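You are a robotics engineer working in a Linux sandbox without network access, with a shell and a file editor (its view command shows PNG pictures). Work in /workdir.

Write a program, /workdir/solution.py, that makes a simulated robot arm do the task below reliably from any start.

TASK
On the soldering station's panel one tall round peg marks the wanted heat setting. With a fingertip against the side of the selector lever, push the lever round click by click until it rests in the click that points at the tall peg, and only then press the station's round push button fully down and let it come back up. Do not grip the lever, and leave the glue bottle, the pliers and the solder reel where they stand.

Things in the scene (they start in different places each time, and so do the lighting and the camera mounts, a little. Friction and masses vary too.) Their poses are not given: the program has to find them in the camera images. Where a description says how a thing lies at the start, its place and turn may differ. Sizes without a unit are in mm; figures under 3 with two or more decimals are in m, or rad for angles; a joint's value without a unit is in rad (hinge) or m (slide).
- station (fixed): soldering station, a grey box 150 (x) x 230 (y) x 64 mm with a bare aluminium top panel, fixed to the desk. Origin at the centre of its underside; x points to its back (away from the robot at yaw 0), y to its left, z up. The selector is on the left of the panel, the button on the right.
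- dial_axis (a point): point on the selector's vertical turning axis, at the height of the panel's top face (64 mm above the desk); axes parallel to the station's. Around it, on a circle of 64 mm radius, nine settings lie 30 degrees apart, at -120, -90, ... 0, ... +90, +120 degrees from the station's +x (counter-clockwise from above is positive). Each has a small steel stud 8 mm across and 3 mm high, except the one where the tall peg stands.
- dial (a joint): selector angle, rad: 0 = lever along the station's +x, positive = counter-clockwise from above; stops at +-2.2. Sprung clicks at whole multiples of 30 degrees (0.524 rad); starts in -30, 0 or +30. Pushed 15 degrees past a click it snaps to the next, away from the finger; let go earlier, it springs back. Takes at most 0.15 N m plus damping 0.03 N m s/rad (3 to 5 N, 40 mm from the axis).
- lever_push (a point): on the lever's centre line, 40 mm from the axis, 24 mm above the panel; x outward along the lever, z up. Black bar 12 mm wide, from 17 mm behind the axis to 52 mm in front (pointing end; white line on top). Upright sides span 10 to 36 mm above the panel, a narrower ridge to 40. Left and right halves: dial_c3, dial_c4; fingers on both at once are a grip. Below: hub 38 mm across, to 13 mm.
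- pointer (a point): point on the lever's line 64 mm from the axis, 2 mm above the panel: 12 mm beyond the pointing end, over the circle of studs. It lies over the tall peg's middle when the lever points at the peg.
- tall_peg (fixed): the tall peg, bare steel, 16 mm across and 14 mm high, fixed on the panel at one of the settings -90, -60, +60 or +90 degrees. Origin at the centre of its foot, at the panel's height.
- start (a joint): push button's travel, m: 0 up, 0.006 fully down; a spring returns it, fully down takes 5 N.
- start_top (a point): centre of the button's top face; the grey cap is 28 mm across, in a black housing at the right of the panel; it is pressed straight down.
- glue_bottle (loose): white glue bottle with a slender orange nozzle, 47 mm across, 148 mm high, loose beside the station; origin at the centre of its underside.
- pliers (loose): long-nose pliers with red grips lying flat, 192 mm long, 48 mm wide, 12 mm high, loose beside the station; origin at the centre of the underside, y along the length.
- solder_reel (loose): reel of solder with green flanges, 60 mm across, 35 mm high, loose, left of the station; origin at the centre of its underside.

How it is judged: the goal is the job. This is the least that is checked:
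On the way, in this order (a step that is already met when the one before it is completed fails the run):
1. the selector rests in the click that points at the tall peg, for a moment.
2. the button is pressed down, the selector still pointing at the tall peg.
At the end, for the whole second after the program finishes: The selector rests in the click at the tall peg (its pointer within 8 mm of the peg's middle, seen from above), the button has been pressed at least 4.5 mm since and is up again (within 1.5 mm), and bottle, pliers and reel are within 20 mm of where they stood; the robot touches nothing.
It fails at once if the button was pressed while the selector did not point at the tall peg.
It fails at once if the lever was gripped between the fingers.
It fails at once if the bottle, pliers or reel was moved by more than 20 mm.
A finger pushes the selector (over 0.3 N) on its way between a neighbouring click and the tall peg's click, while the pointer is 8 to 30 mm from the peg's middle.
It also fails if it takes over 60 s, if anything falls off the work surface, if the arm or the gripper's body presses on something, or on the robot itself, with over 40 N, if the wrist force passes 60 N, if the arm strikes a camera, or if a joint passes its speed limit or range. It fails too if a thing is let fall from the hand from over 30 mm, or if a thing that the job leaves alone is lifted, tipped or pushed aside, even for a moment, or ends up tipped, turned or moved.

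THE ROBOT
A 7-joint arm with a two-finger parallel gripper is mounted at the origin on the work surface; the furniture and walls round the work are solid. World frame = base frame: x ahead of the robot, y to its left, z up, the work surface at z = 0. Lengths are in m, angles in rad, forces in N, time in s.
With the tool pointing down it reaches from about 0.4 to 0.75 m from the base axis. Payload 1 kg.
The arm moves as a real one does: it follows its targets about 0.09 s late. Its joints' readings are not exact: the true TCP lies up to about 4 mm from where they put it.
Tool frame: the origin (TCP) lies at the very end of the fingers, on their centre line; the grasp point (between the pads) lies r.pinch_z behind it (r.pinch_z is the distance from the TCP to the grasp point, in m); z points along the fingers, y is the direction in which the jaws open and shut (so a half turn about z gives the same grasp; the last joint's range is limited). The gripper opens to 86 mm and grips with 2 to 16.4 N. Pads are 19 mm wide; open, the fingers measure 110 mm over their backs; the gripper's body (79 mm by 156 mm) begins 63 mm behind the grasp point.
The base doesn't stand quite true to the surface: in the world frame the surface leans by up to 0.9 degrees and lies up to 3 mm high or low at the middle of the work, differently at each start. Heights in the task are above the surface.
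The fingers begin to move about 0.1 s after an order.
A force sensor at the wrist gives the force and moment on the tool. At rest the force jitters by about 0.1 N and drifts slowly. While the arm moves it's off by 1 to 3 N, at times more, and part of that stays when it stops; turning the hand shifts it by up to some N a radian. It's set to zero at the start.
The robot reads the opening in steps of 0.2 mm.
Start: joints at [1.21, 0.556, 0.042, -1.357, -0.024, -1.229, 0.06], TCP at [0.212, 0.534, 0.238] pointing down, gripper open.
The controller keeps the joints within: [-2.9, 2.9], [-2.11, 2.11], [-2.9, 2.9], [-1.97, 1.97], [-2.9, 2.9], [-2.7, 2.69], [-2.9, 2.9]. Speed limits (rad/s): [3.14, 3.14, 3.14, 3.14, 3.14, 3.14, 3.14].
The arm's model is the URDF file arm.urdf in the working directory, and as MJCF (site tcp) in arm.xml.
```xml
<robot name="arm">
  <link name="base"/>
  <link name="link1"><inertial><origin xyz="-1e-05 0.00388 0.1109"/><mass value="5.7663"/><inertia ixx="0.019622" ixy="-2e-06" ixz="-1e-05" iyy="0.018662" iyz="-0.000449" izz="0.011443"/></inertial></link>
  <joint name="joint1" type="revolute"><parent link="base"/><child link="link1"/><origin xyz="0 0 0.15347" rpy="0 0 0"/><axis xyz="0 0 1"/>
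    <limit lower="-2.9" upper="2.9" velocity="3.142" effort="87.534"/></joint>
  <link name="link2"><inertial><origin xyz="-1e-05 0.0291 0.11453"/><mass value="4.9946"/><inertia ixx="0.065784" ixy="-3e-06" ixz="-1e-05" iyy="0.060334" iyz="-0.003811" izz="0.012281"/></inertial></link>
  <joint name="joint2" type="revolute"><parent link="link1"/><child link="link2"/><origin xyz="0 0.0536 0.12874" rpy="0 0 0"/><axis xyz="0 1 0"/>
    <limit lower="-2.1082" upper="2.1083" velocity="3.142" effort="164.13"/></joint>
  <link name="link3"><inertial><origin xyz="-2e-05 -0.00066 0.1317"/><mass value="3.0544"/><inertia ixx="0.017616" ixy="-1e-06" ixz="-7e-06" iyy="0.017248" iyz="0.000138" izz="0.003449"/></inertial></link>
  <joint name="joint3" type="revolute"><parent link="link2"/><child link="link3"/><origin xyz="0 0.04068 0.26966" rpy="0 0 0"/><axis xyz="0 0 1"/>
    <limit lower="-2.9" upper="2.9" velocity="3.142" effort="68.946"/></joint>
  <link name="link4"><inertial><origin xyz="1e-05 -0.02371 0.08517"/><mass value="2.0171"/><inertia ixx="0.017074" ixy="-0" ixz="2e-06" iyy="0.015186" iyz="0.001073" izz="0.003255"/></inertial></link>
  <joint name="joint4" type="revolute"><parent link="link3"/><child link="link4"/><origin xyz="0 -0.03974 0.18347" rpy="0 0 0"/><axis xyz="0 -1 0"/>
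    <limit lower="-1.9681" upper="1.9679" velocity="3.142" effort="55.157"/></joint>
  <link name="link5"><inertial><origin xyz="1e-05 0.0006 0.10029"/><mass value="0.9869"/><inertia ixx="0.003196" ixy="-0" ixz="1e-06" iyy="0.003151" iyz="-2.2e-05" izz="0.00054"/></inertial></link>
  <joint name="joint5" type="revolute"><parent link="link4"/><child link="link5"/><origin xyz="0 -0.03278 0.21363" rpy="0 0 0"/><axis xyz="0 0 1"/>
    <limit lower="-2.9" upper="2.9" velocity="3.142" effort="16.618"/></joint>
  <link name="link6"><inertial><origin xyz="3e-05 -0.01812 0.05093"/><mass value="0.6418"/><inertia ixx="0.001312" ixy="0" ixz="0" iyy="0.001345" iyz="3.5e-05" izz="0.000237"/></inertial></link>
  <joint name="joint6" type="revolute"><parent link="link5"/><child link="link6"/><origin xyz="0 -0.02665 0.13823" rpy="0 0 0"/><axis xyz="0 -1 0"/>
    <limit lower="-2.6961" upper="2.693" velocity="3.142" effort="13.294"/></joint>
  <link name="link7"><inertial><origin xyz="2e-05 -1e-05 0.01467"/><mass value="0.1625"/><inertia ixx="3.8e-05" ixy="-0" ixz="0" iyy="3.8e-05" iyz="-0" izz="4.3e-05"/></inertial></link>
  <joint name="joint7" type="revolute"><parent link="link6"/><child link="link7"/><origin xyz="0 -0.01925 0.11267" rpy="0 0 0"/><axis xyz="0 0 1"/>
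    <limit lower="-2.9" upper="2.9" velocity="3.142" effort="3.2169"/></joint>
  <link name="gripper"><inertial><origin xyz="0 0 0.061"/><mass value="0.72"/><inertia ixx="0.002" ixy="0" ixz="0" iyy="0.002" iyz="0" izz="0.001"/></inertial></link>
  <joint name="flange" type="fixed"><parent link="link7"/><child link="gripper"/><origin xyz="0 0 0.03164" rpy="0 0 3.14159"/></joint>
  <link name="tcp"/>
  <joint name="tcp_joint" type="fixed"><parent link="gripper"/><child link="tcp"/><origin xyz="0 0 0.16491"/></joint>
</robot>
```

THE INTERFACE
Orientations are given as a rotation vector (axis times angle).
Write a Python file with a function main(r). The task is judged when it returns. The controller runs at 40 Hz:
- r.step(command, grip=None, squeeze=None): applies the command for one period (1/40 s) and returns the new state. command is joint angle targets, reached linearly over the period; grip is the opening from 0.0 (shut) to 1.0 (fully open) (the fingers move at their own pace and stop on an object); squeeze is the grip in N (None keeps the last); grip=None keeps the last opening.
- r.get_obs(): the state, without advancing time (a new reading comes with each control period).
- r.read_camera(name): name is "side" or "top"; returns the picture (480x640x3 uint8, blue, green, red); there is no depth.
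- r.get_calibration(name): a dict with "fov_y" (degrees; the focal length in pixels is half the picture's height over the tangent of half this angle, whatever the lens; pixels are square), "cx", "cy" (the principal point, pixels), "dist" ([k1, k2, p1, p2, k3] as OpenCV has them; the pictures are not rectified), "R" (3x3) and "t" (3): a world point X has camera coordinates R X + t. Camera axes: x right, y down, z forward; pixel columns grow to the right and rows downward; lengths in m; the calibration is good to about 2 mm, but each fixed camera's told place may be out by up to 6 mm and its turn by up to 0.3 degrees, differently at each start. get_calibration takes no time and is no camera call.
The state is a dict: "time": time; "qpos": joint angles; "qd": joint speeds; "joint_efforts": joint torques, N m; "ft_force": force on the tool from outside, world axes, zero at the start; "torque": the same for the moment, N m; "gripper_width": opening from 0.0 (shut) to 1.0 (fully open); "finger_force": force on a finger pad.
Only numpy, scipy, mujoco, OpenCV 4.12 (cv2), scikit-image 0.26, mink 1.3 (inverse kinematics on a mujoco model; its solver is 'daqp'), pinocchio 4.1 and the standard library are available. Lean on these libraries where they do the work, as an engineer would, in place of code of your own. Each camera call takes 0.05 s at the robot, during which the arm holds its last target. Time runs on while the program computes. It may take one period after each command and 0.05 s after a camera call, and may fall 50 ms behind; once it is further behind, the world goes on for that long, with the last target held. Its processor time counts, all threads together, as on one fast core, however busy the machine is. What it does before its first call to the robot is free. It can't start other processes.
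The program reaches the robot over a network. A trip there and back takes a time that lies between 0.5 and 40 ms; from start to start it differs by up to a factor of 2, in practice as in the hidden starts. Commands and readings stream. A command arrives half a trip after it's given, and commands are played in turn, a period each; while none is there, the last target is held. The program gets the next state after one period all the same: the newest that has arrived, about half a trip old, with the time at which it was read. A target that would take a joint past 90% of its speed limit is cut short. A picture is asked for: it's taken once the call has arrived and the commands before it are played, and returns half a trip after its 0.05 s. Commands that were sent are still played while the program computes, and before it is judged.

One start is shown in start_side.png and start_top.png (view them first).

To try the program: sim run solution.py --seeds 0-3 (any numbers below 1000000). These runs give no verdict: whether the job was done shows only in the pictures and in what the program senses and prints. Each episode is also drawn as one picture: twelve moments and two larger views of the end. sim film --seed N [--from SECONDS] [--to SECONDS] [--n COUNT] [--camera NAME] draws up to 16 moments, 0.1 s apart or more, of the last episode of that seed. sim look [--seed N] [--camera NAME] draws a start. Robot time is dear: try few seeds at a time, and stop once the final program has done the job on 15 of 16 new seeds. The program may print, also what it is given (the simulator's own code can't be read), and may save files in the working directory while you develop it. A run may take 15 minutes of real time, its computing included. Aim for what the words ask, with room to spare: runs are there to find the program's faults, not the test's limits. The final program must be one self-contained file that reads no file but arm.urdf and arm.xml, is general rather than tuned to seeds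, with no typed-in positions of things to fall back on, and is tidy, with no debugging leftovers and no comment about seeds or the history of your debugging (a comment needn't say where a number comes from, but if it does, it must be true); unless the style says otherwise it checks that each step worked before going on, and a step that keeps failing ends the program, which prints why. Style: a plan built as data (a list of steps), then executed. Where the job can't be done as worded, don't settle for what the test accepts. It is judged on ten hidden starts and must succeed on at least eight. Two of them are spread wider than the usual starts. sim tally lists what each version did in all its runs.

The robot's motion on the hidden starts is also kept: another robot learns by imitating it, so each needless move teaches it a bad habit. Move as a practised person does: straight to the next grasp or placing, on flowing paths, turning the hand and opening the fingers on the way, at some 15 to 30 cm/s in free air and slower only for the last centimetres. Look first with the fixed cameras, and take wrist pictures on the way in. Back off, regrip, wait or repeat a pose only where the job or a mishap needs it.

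View /workdir/start_side.png

View /workdir/start_top.png

```bash
cd /workdir; ls -la; cat arm.xml; sim --help; sim run --help; sim look --help; sim film --help; nproc
```

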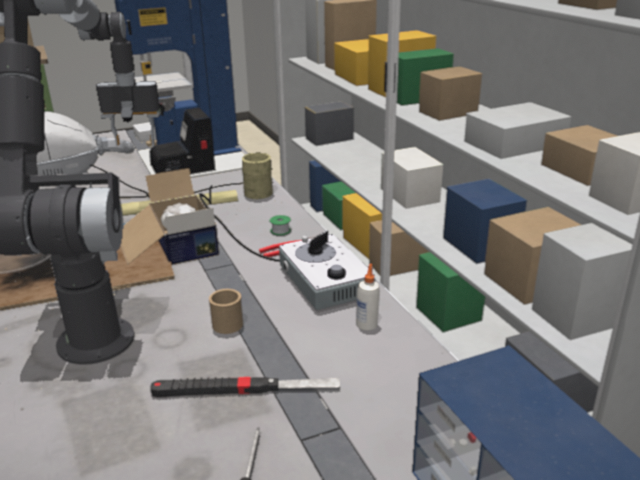

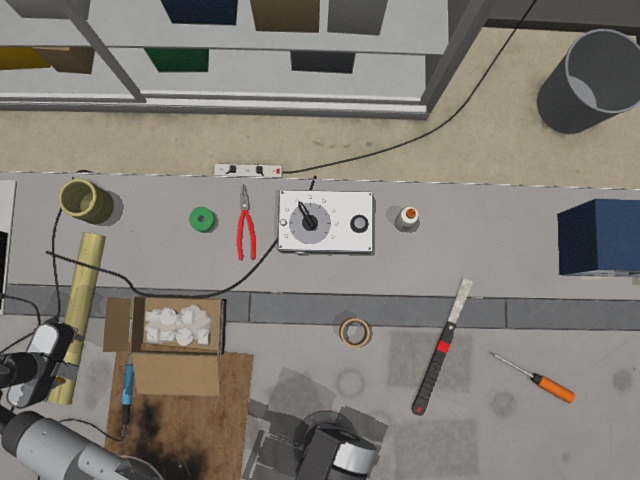

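```text
total 852
drwxr-xr-x  3 agent agent   4096 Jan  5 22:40 .
drwxr-xr-x 23 root  root    4096 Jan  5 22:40 ..
-rw-r--r--  1 agent agent   3485 Jan  1  1970 arm.urdf
-rw-r--r--  1 agent agent   2420 Jan  1  1970 arm.xml
drwxr-xr-x  2 agent agent   4096 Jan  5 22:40 pics
-rw-r--r--  1 agent agent 380603 Jan  1  1970 start_side.png
-rw-r--r--  1 agent agent 469757 Jan  1  1970 start_top.png
<mujoco model="arm">
  <compiler angle="radian" eulerseq="XYZ"/>
  <worldbody>
    <body name="link1" pos="0 0 0.15347" euler="0 0 0">
      <joint name="joint1" axis="0 0 1" range="-2.9 2.9" armature="1.2"/>
      <inertial pos="-1e-05 0.00388 0.1109" mass="5.7663" fullinertia="0.019622 0.018662 0.011443 -2e-06 -1e-05 -0.000449"/>
      <body name="link2" pos="0 0.0536 0.12874" euler="0 0 0">
        <joint name="joint2" axis="0 1 0" range="-2.1082 2.1083" armature="2.99"/>
        <inertial pos="-1e-05 0.0291 0.11453" mass="4.9946" fullinertia="0.065784 0.060334 0.012281 -3e-06 -1e-05 -0.003811"/>
        <body name="link3" pos="0 0.04068 0.26966" euler="0 0 0">
          <joint name="joint3" axis="0 0 1" range="-2.9 2.9" armature="0.602"/>
          <inertial pos="-2e-05 -0.00066 0.1317" mass="3.0544" fullinertia="0.017616 0.017248 0.003449 -1e-06 -7e-06 0.000138"/>
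          <body name="link4" pos="0 -0.03974 0.18347" euler="0 0 0">
            <joint name="joint4" axis="0 -1 0" range="-1.9681 1.9679" armature="0.567"/>
            <inertial pos="1e-05 -0.02371 0.08517" mass="2.0171" fullinertia="0.017074 0.015186 0.003255 -0 2e-06 0.001073"/>
            <body name="link5" pos="0 -0.03278 0.21363" euler="0 0 0">
              <joint name="joint5" axis="0 0 1" range="-2.9 2.9" armature="0.107"/>
              <inertial pos="1e-05 0.0006 0.10029" mass="0.9869" fullinertia="0.003196 0.003151 0.00054 -0 1e-06 -2.2e-05"/>
              <body name="link6" pos="0 -0.02665 0.13823" euler="0 0 0">
                <joint name="joint6" axis="0 -1 0" range="-2.6961 2.693" armature="0.075"/>
                <inertial pos="3e-05 -0.01812 0.05093" mass="0.6418" fullinertia="0.001312 0.001345 0.000237 0 0 3.5e-05"/>
                <body name="link7" pos="0 -0.01925 0.11267" euler="0 0 0">
                  <joint name="joint7" axis="0 0 1" range="-2.9 2.9" armature="0.00458"/>
                  <inertial pos="2e-05 -1e-05 0.01467" mass="0.1625" fullinertia="3.8e-05 3.8e-05 4.3e-05 -0 0 -0"/>
                  <body name="gripper" pos="0 0 0.03164" euler="0 0 3.14159">
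                    <inertial pos="0 0 0.061" mass="0.72" diaginertia="0.002 0.002 0.001"/>
                    <site name="tcp" pos="0 0 0.16491"/>
                  </body>
                </body>
              </body>
            </body>
          </body>
        </body>
      </body>
    </body>
  </worldbody>
</mujoco>usage: sim [-h] {run,look,film,tally} ...

positional arguments:
  {run,look,film,tally}

options:
  -h, --help            show this help message and exit
usage: sim run [-h] [--seeds SEEDS] [--film] program

positional arguments:
  program

options:
  -h, --help     show this help message and exit
  --seeds SEEDS
  --film
usage: sim look [-h] [--seed SEED] [--camera CAMERA]

options:
  -h, --help       show this help message and exit
  --seed SEED
  --camera CAMERA
usage: sim film [-h] [--seed SEED] [--from START] [--to STOP] [--n N]
                [--camera CAMERA]

options:
  -h, --help       show this help message and exit
  --seed SEED
  --from START
  --to STOP
  --n N
  --camera CAMERA
4
```

```bash
cd /workdir; sim look --seed 0; sim look --seed 1 --camera top; ls -la pics; sim tally
python -c "
import cv2
a=cv2.imread('start_top.png')[170:275,260:400];b=cv2.imread('start_side.png')[220:325,260:400]
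cv2.imwrite('z.png',cv2.vconcat([cv2.resize(x,None,fx=7,fy=7,interpolation=cv2.INTER_CUBIC) for x in (a,b)]))"
```

View /workdir/z.png

```text
picture: /workdir/pics/look_1.png
picture: /workdir/pics/look_2.png
total 824
drwxr-xr-x 2 agent agent   4096 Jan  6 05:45 .
drwxr-xr-x 3 agent agent   4096 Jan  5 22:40 ..
-rw-r--r-- 1 agent agent 369720 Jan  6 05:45 look_1.png
-rw-r--r-- 1 agent agent 462086 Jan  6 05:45 look_2.png
no runs yet
```

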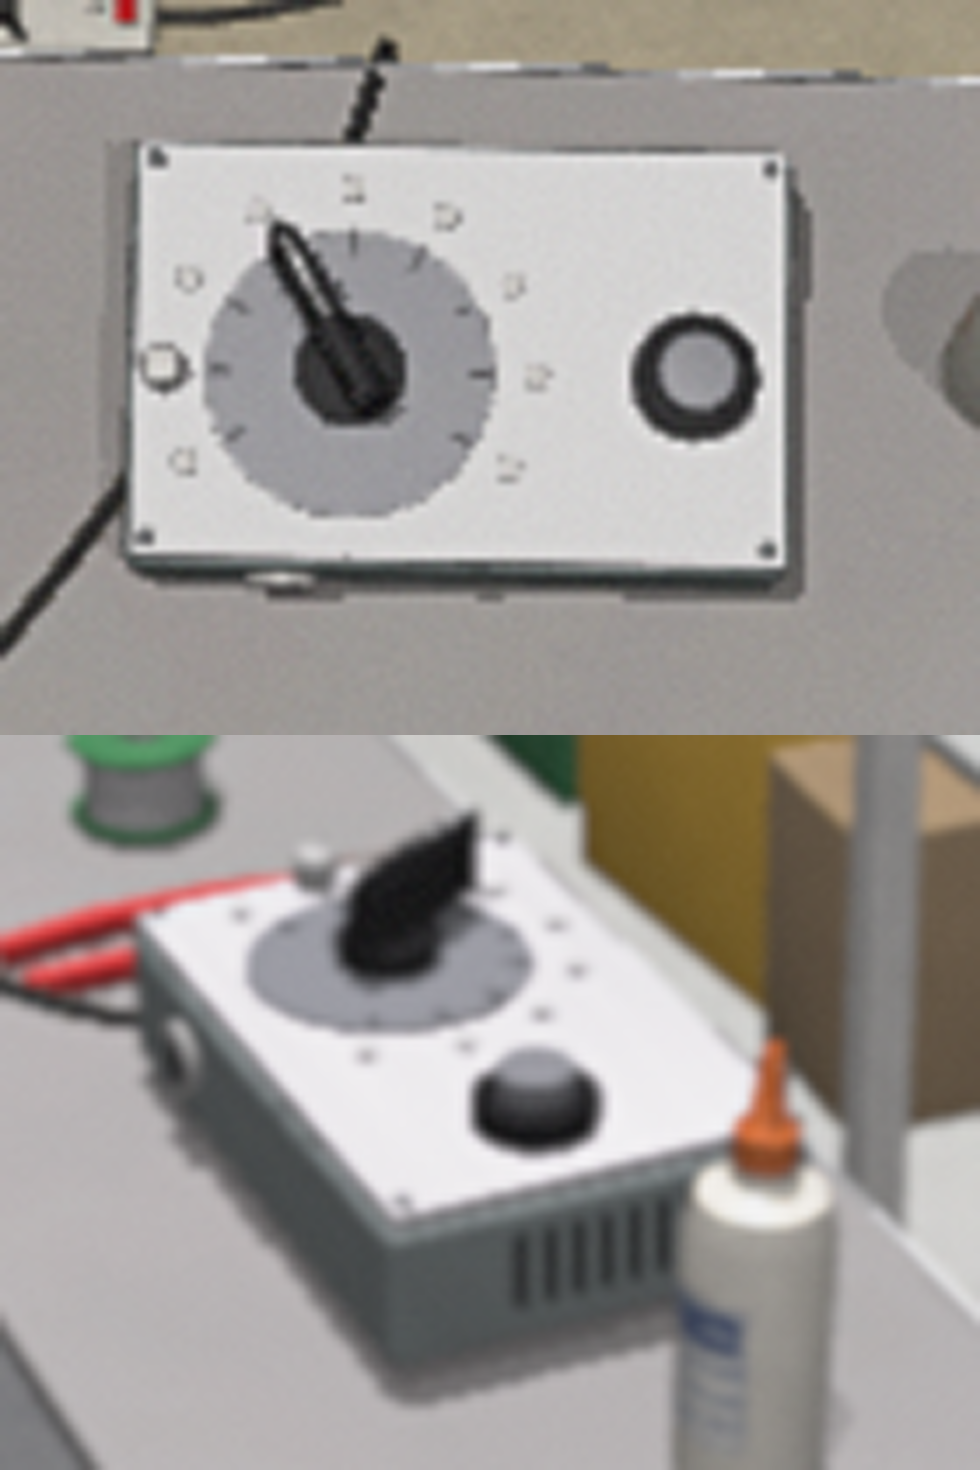

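```bash
cd /workdir; mkdir -p data; cat > cap.py <<'E'
import pickle, numpy as np, time
def main(r):
    d={n:(r.read_camera(n), r.get_calibration(n)) for n in ("top","side")}
    d["obs"]=r.get_obs()
    print(r.pinch_z, d["obs"], d["top"][1], d["side"][1])
    pickle.dump(d,open("/workdir/data/cap_%d.pkl"%(int(d["top"][0].astype(int).sum())),"wb"))
E
time sim run cap.py --seeds 0-5; ls -lat data pics
```

```text
seed 0: ran (1.42 s)
  peaks (forces smoothed over 0.04 s; joint_speed as a share of its limit): {'wrist_N': 1.54, 'joint_speed': 0.01}
  printed:
    0.0115 {'time': 0.1167, 'qpos': array([ 1.20963801,  0.56527395,  0.04345125, -1.36465017, -0.02184538,
           -1.22902614,  0.06029447]), 'qd': array([ 0.00180537,  0.01711045,  0.00427388, -0.01743538,  0.00643929,
           -0.00265513, -0.00111493]), 'joint_efforts': array([-4.42279454e-02, -2.99748161e+01, -1.80297010e+00,  8.87260967e+00,
           -6.34957652e-01, -5.45749963e-02,  1.93400006e-02]), 'ft_force': array([0.38247603, 0.25980611, 1.69957339]), 'torque': array([ 0.02049969, -0.02460395,  0.00690287]), 'finger_force': 0.0, 'gripper_width': 1.0001636661211128} {'fov_y': 46.31158984633715, 'cx': 317.6056744089026, 'cy': 232.39499377265545, 'dist': array([-0.07332921,  0.        ,  0.        ,  0.        ,  0.        ]), 'R': array([[ 0.00264653, -0.99997624, -0.00636471],
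           [-0.99223612, -0.00183455, -0.12435477],
           [ 0.12434014,  0.0066444 , -0.99221741]]), 't': array([0.04545058, 0.52245361, 1.33286519])} {'fov_y': 40.33757190189415, 'cx': 309.2439807640507, 'cy': 249.44343328150018, 'dist': array([-0.00311488,  0.        ,  0.        ,  0.        ,  0.        ]), 'R': array([[ 0.91321871, -0.40670416, -0.02496626],
           [-0.20767275, -0.41184409, -0.88727474],
           [ 0.35057612,  0.81546071, -0.4605651 ]]), 't': array([-0.44450202,  0.18631758,  1.3523039 ])}
seed 1: ran (1.42 s)
  peaks (forces smoothed over 0.04 s; joint_speed as a share of its limit): {'wrist_N': 0.11, 'joint_speed': 0.0}
  printed:
    0.0115 {'time': 0.1167, 'qpos': array([ 1.20993196,  0.55585865,  0.04371766, -1.35705246, -0.02150453,
           -1.22939089,  0.0602936 ]), 'qd': array([ 0.00435086,  0.00157737,  0.00288717, -0.00025779,  0.00348167,
            0.00133781, -0.00131393]), 'joint_efforts': array([-3.57472448e-01, -3.99328894e+01, -1.90333063e+00,  1.25920650e+01,
           -6.42176195e-01,  1.84281228e-02, -2.98338046e-02]), 'ft_force': array([0.05634927, 0.11003142, 0.03785017]), 'torque': array([ 0.00083798,  0.00545124, -0.00541702]), 'finger_force': 0.0, 'gripper_width': 1.0001636661211128} {'fov_y': 46.31158984633715, 'cx': 317.6056744089026, 'cy': 232.39499377265545, 'dist': array([-0.07332921,  0.        ,  0.        ,  0.        ,  0.        ]), 'R': array([[-0.01915885, -0.99979972,  0.00578359],
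           [-0.99595643,  0.01857674, -0.08789588],
           [ 0.08777084, -0.00744418, -0.99611288]]), 't': array([0.03865205, 0.48837428, 1.34463816])} {'fov_y': 40.33757190189415, 'cx': 309.2439807640507, 'cy': 249.44343328150018, 'dist': array([-0.00311488,  0.        ,  0.        ,  0.        ,  0.        ]), 'R': array([[ 0.91819315, -0.39558904, -0.02075221],
           [-0.21375395, -0.45067238, -0.86672006],
           [ 0.33351251,  0.80025228, -0.49836301]]), 't': array([-0.45382555,  0.16755106,  1.36280937])}
seed 2: ran (1.42 s)
  peaks (forces smoothed over 0.04 s; joint_speed as a share of its limit): {'wrist_N': 1.53, 'joint_speed': 0.01}
  printed:
    0.0115 {'time': 0.1167, 'qpos': array([ 1.20960171,  0.56531696,  0.04344694, -1.36463555, -0.02182636,
           -1.22901777,  0.06029207]), 'qd': array([ 0.00223513,  0.01878317,  0.00436065, -0.01688311,  0.00733221,
           -0.0028264 , -0.00066675]), 'joint_efforts': array([ 1.83307226e-02, -3.00750915e+01, -1.81287068e+00,  8.81993038e+00,
           -5.84693127e-01, -1.15211953e-01,  1.72181753e-02]), 'ft_force': array([0.31316251, 0.25950778, 1.51726757]), 'torque': array([ 0.02250165, -0.02972454, -0.00127733]), 'finger_force': 0.0, 'gripper_width': 1.0001636661211128} {'fov_y': 46.31158984633715, 'cx': 317.6056744089026, 'cy': 232.39499377265545, 'dist': array([-0.07332921,  0.        ,  0.        ,  0.        ,  0.        ]), 'R': array([[-0.0292329 , -0.99943082, -0.01683679],
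           [-0.99189683,  0.03108773, -0.12318373],
           [ 0.12363703,  0.01309934, -0.99224104]]), 't': array([0.04974017, 0.50476926, 1.35570269])} {'fov_y': 40.33757190189415, 'cx': 309.2439807640507, 'cy': 249.44343328150018, 'dist': array([-0.00311488,  0.        ,  0.        ,  0.        ,  0.        ]), 'R': array([[ 0.91876369, -0.39439062, -0.01814726],
           [-0.19358292, -0.4099535 , -0.89132698],
           [ 0.34409147,  0.82243186, -0.45299768]]), 't': array([-0.45399736,  0.20513014,  1.35409015])}
seed 3: ran (1.42 s)
  peaks (forces smoothed over 0.04 s; joint_speed as a share of its limit): {'wrist_N': 0.9, 'joint_speed': 0.01}
  printed:
    0.0115 {'time': 0.1167, 'qpos': array([ 1.20940601,  0.56552898,  0.04343068, -1.3570967 , -0.02176885,
           -1.22928612,  0.06030554]), 'qd': array([ 2.78708891e-04,  1.09409597e-02,  3.70252683e-03,  2.54951980e-03,
            2.54886660e-03, -3.46940886e-03,  7.80082170e-05]), 'joint_efforts': array([ 3.60735786e-01, -3.01350022e+01, -1.65360799e+00,  1.20220187e+01,
           -5.82241164e-01, -4.55298202e-02,  1.12031802e-02]), 'ft_force': array([-0.18123725, -0.01966564,  0.81944351]), 'torque': array([ 0.00321817, -0.00836618,  0.0026953 ]), 'finger_force': 0.0, 'gripper_width': 1.0001636661211128} {'fov_y': 46.31158984633715, 'cx': 317.6056744089026, 'cy': 232.39499377265545, 'dist': array([-0.07332921,  0.        ,  0.        ,  0.        ,  0.        ]), 'R': array([[-0.01236008, -0.99988795, -0.00844466],
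           [-0.99240281,  0.01330054, -0.1223101 ],
           [ 0.12240872,  0.00686875, -0.99245601]]), 't': array([0.04036844, 0.50092499, 1.34799607])} {'fov_y': 40.33757190189415, 'cx': 309.2439807640507, 'cy': 249.44343328150018, 'dist': array([-0.00311488,  0.        ,  0.        ,  0.        ,  0.        ]), 'R': array([[ 0.92127164, -0.3869722 ,  0.03887263],
           [-0.14965686, -0.44498543, -0.88294439],
           [ 0.35897269,  0.80761407, -0.4678655 ]]), 't': array([-0.45869386,  0.14900129,  1.35585069])}
seed 4: ran (1.42 s)
  peaks (forces smoothed over 0.04 s; joint_speed as a share of its limit): {'wrist_N': 0.12, 'joint_speed': 0.0}
  printed:
    0.0115 {'time': 0.125, 'qpos': array([ 1.20989719,  0.55584139,  0.04369085, -1.3570442 , -0.02149709,
           -1.22940609,  0.06028874]), 'qd': array([ 0.0040555 ,  0.00076729,  0.00281364, -0.00091973,  0.0020873 ,
           -0.00091854,  0.00018989]), 'joint_efforts': array([-2.72814346e-01, -3.99166178e+01, -1.82565531e+00,  1.25758060e+01,
           -6.44633641e-01,  5.61276563e-03,  1.16675799e-02]), 'ft_force': array([0.14307576, 0.06598527, 0.09353469]), 'torque': array([-0.00068152, -0.00121205, -0.00421238]), 'finger_force': 0.0, 'gripper_width': 1.0001636661211128} {'fov_y': 46.31158984633715, 'cx': 317.6056744089026, 'cy': 232.39499377265545, 'dist': array([-0.07332921,  0.        ,  0.        ,  0.        ,  0.        ]), 'R': array([[-0.0327049 , -0.99943537,  0.00770284],
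           [-0.99250213,  0.03156796, -0.11808046],
           [ 0.11777062, -0.0115069 , -0.99297415]]), 't': array([0.04161981, 0.52538818, 1.32891119])} {'fov_y': 40.33757190189415, 'cx': 309.2439807640507, 'cy': 249.44343328150018, 'dist': array([-0.00311488,  0.        ,  0.        ,  0.        ,  0.        ]), 'R': array([[ 0.91840555, -0.39547077,  0.01158089],
           [-0.18082599, -0.44560923, -0.87677499],
           [ 0.35189943,  0.80314089, -0.48076138]]), 't': array([-0.46624014,  0.18422804,  1.35662384])}
seed 5: ran (1.42 s)
  peaks (forces smoothed over 0.04 s; joint_speed as a share of its limit): {'wrist_N': 0.92, 'joint_speed': 0.01}
  printed:
    0.0115 {'time': 0.125, 'qpos': array([ 1.20968002,  0.56566363,  0.04358695, -1.35704897, -0.02168058,
           -1.22926189,  0.06030942]), 'qd': array([0.00334498, 0.01465392, 0.00561159, 0.00234522, 0.00480306,
           0.00346509, 0.00035796]), 'joint_efforts': array([ -0.03735428, -30.17968898,  -1.83548108,  11.98029651,
            -0.62174743,  -0.06504206,  -0.08265993]), 'ft_force': array([ 0.183009  , -0.13322417,  1.02516168]), 'torque': array([ 0.00438041, -0.01708495,  0.00226361]), 'finger_force': 0.0, 'gripper_width': 1.0001636661211128} {'fov_y': 46.31158984633715, 'cx': 317.6056744089026, 'cy': 232.39499377265545, 'dist': array([-0.07332921,  0.        ,  0.        ,  0.        ,  0.        ]), 'R': array([[-0.01977037, -0.9997399 , -0.01136922],
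           [-0.99105487,  0.02109721, -0.13177687],
           [ 0.13198245,  0.00866224, -0.9912142 ]]), 't': array([0.04119408, 0.51093449, 1.35026542])} {'fov_y': 40.33757190189415, 'cx': 309.2439807640507, 'cy': 249.44343328150018, 'dist': array([-0.00311488,  0.        ,  0.        ,  0.        ,  0.        ]), 'R': array([[ 0.92580493, -0.37724553, -0.02389624],
           [-0.19217627, -0.41530066, -0.88915333],
           [ 0.325505  ,  0.82777483, -0.45698504]]), 't': array([-0.43916647,  0.18574609,  1.36154868])}
6 run
data:
total 10832
-rw-r--r-- 1 agent agent 1844523 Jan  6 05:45 cap_120793777.pkl
drwxr-xr-x 2 agent agent    4096 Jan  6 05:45 .
-rw-r--r-- 1 agent agent 1844523 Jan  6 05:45 cap_122861152.pkl
-rw-r--r-- 1 agent agent 1844523 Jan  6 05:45 cap_123163226.pkl
-rw-r--r-- 1 agent agent 1844523 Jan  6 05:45 cap_125332579.pkl
-rw-r--r-- 1 agent agent 1844523 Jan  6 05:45 cap_123968634.pkl
-rw-r--r-- 1 agent agent 1844523 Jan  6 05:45 cap_120861816.pkl
drwxr-xr-x 4 agent agent    4096 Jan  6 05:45 ..

pics:
total 824
drwxr-xr-x 4 agent agent   4096 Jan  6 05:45 ..
-rw-r--r-- 1 agent agent 462086 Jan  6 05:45 look_2.png
drwxr-xr-x 2 agent agent   4096 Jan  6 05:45 .
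-rw-r--r-- 1 agent agent 369720 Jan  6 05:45 look_1.png

real	0m7.862s
user	0m0.016s
sys	0m0.016s
```

```bash
cd /workdir; i=0; for f in $(ls -tr data/cap_*); do mv $f data/s$i.pkl; i=$((i+1)); done
for s in $(seq 100 129); do for c in top side; do p=$(sim look --seed $s --camera $c | awk '{print $2}'); mv $p data/look_${c}_$s.png; done; done
python -c "
import cv2,pickle,numpy as np
ims=[cv2.imread(f'data/look_top_{s}.png')[140:340,160:480] for s in range(100,130)]
cv2.imwrite('z.png',cv2.vconcat([cv2.hconcat(ims[i:i+5]) for i in range(0,30,5)]))
ims=[cv2.imread(f'data/look_side_{s}.png')[170:370,160:480] for s in range(100,130)]
cv2.imwrite('z2.png',cv2.vconcat([cv2.hconcat(ims[i:i+5]) for i in range(0,30,5)]))
"
```

View /workdir/z.png

View /workdir/z2.png

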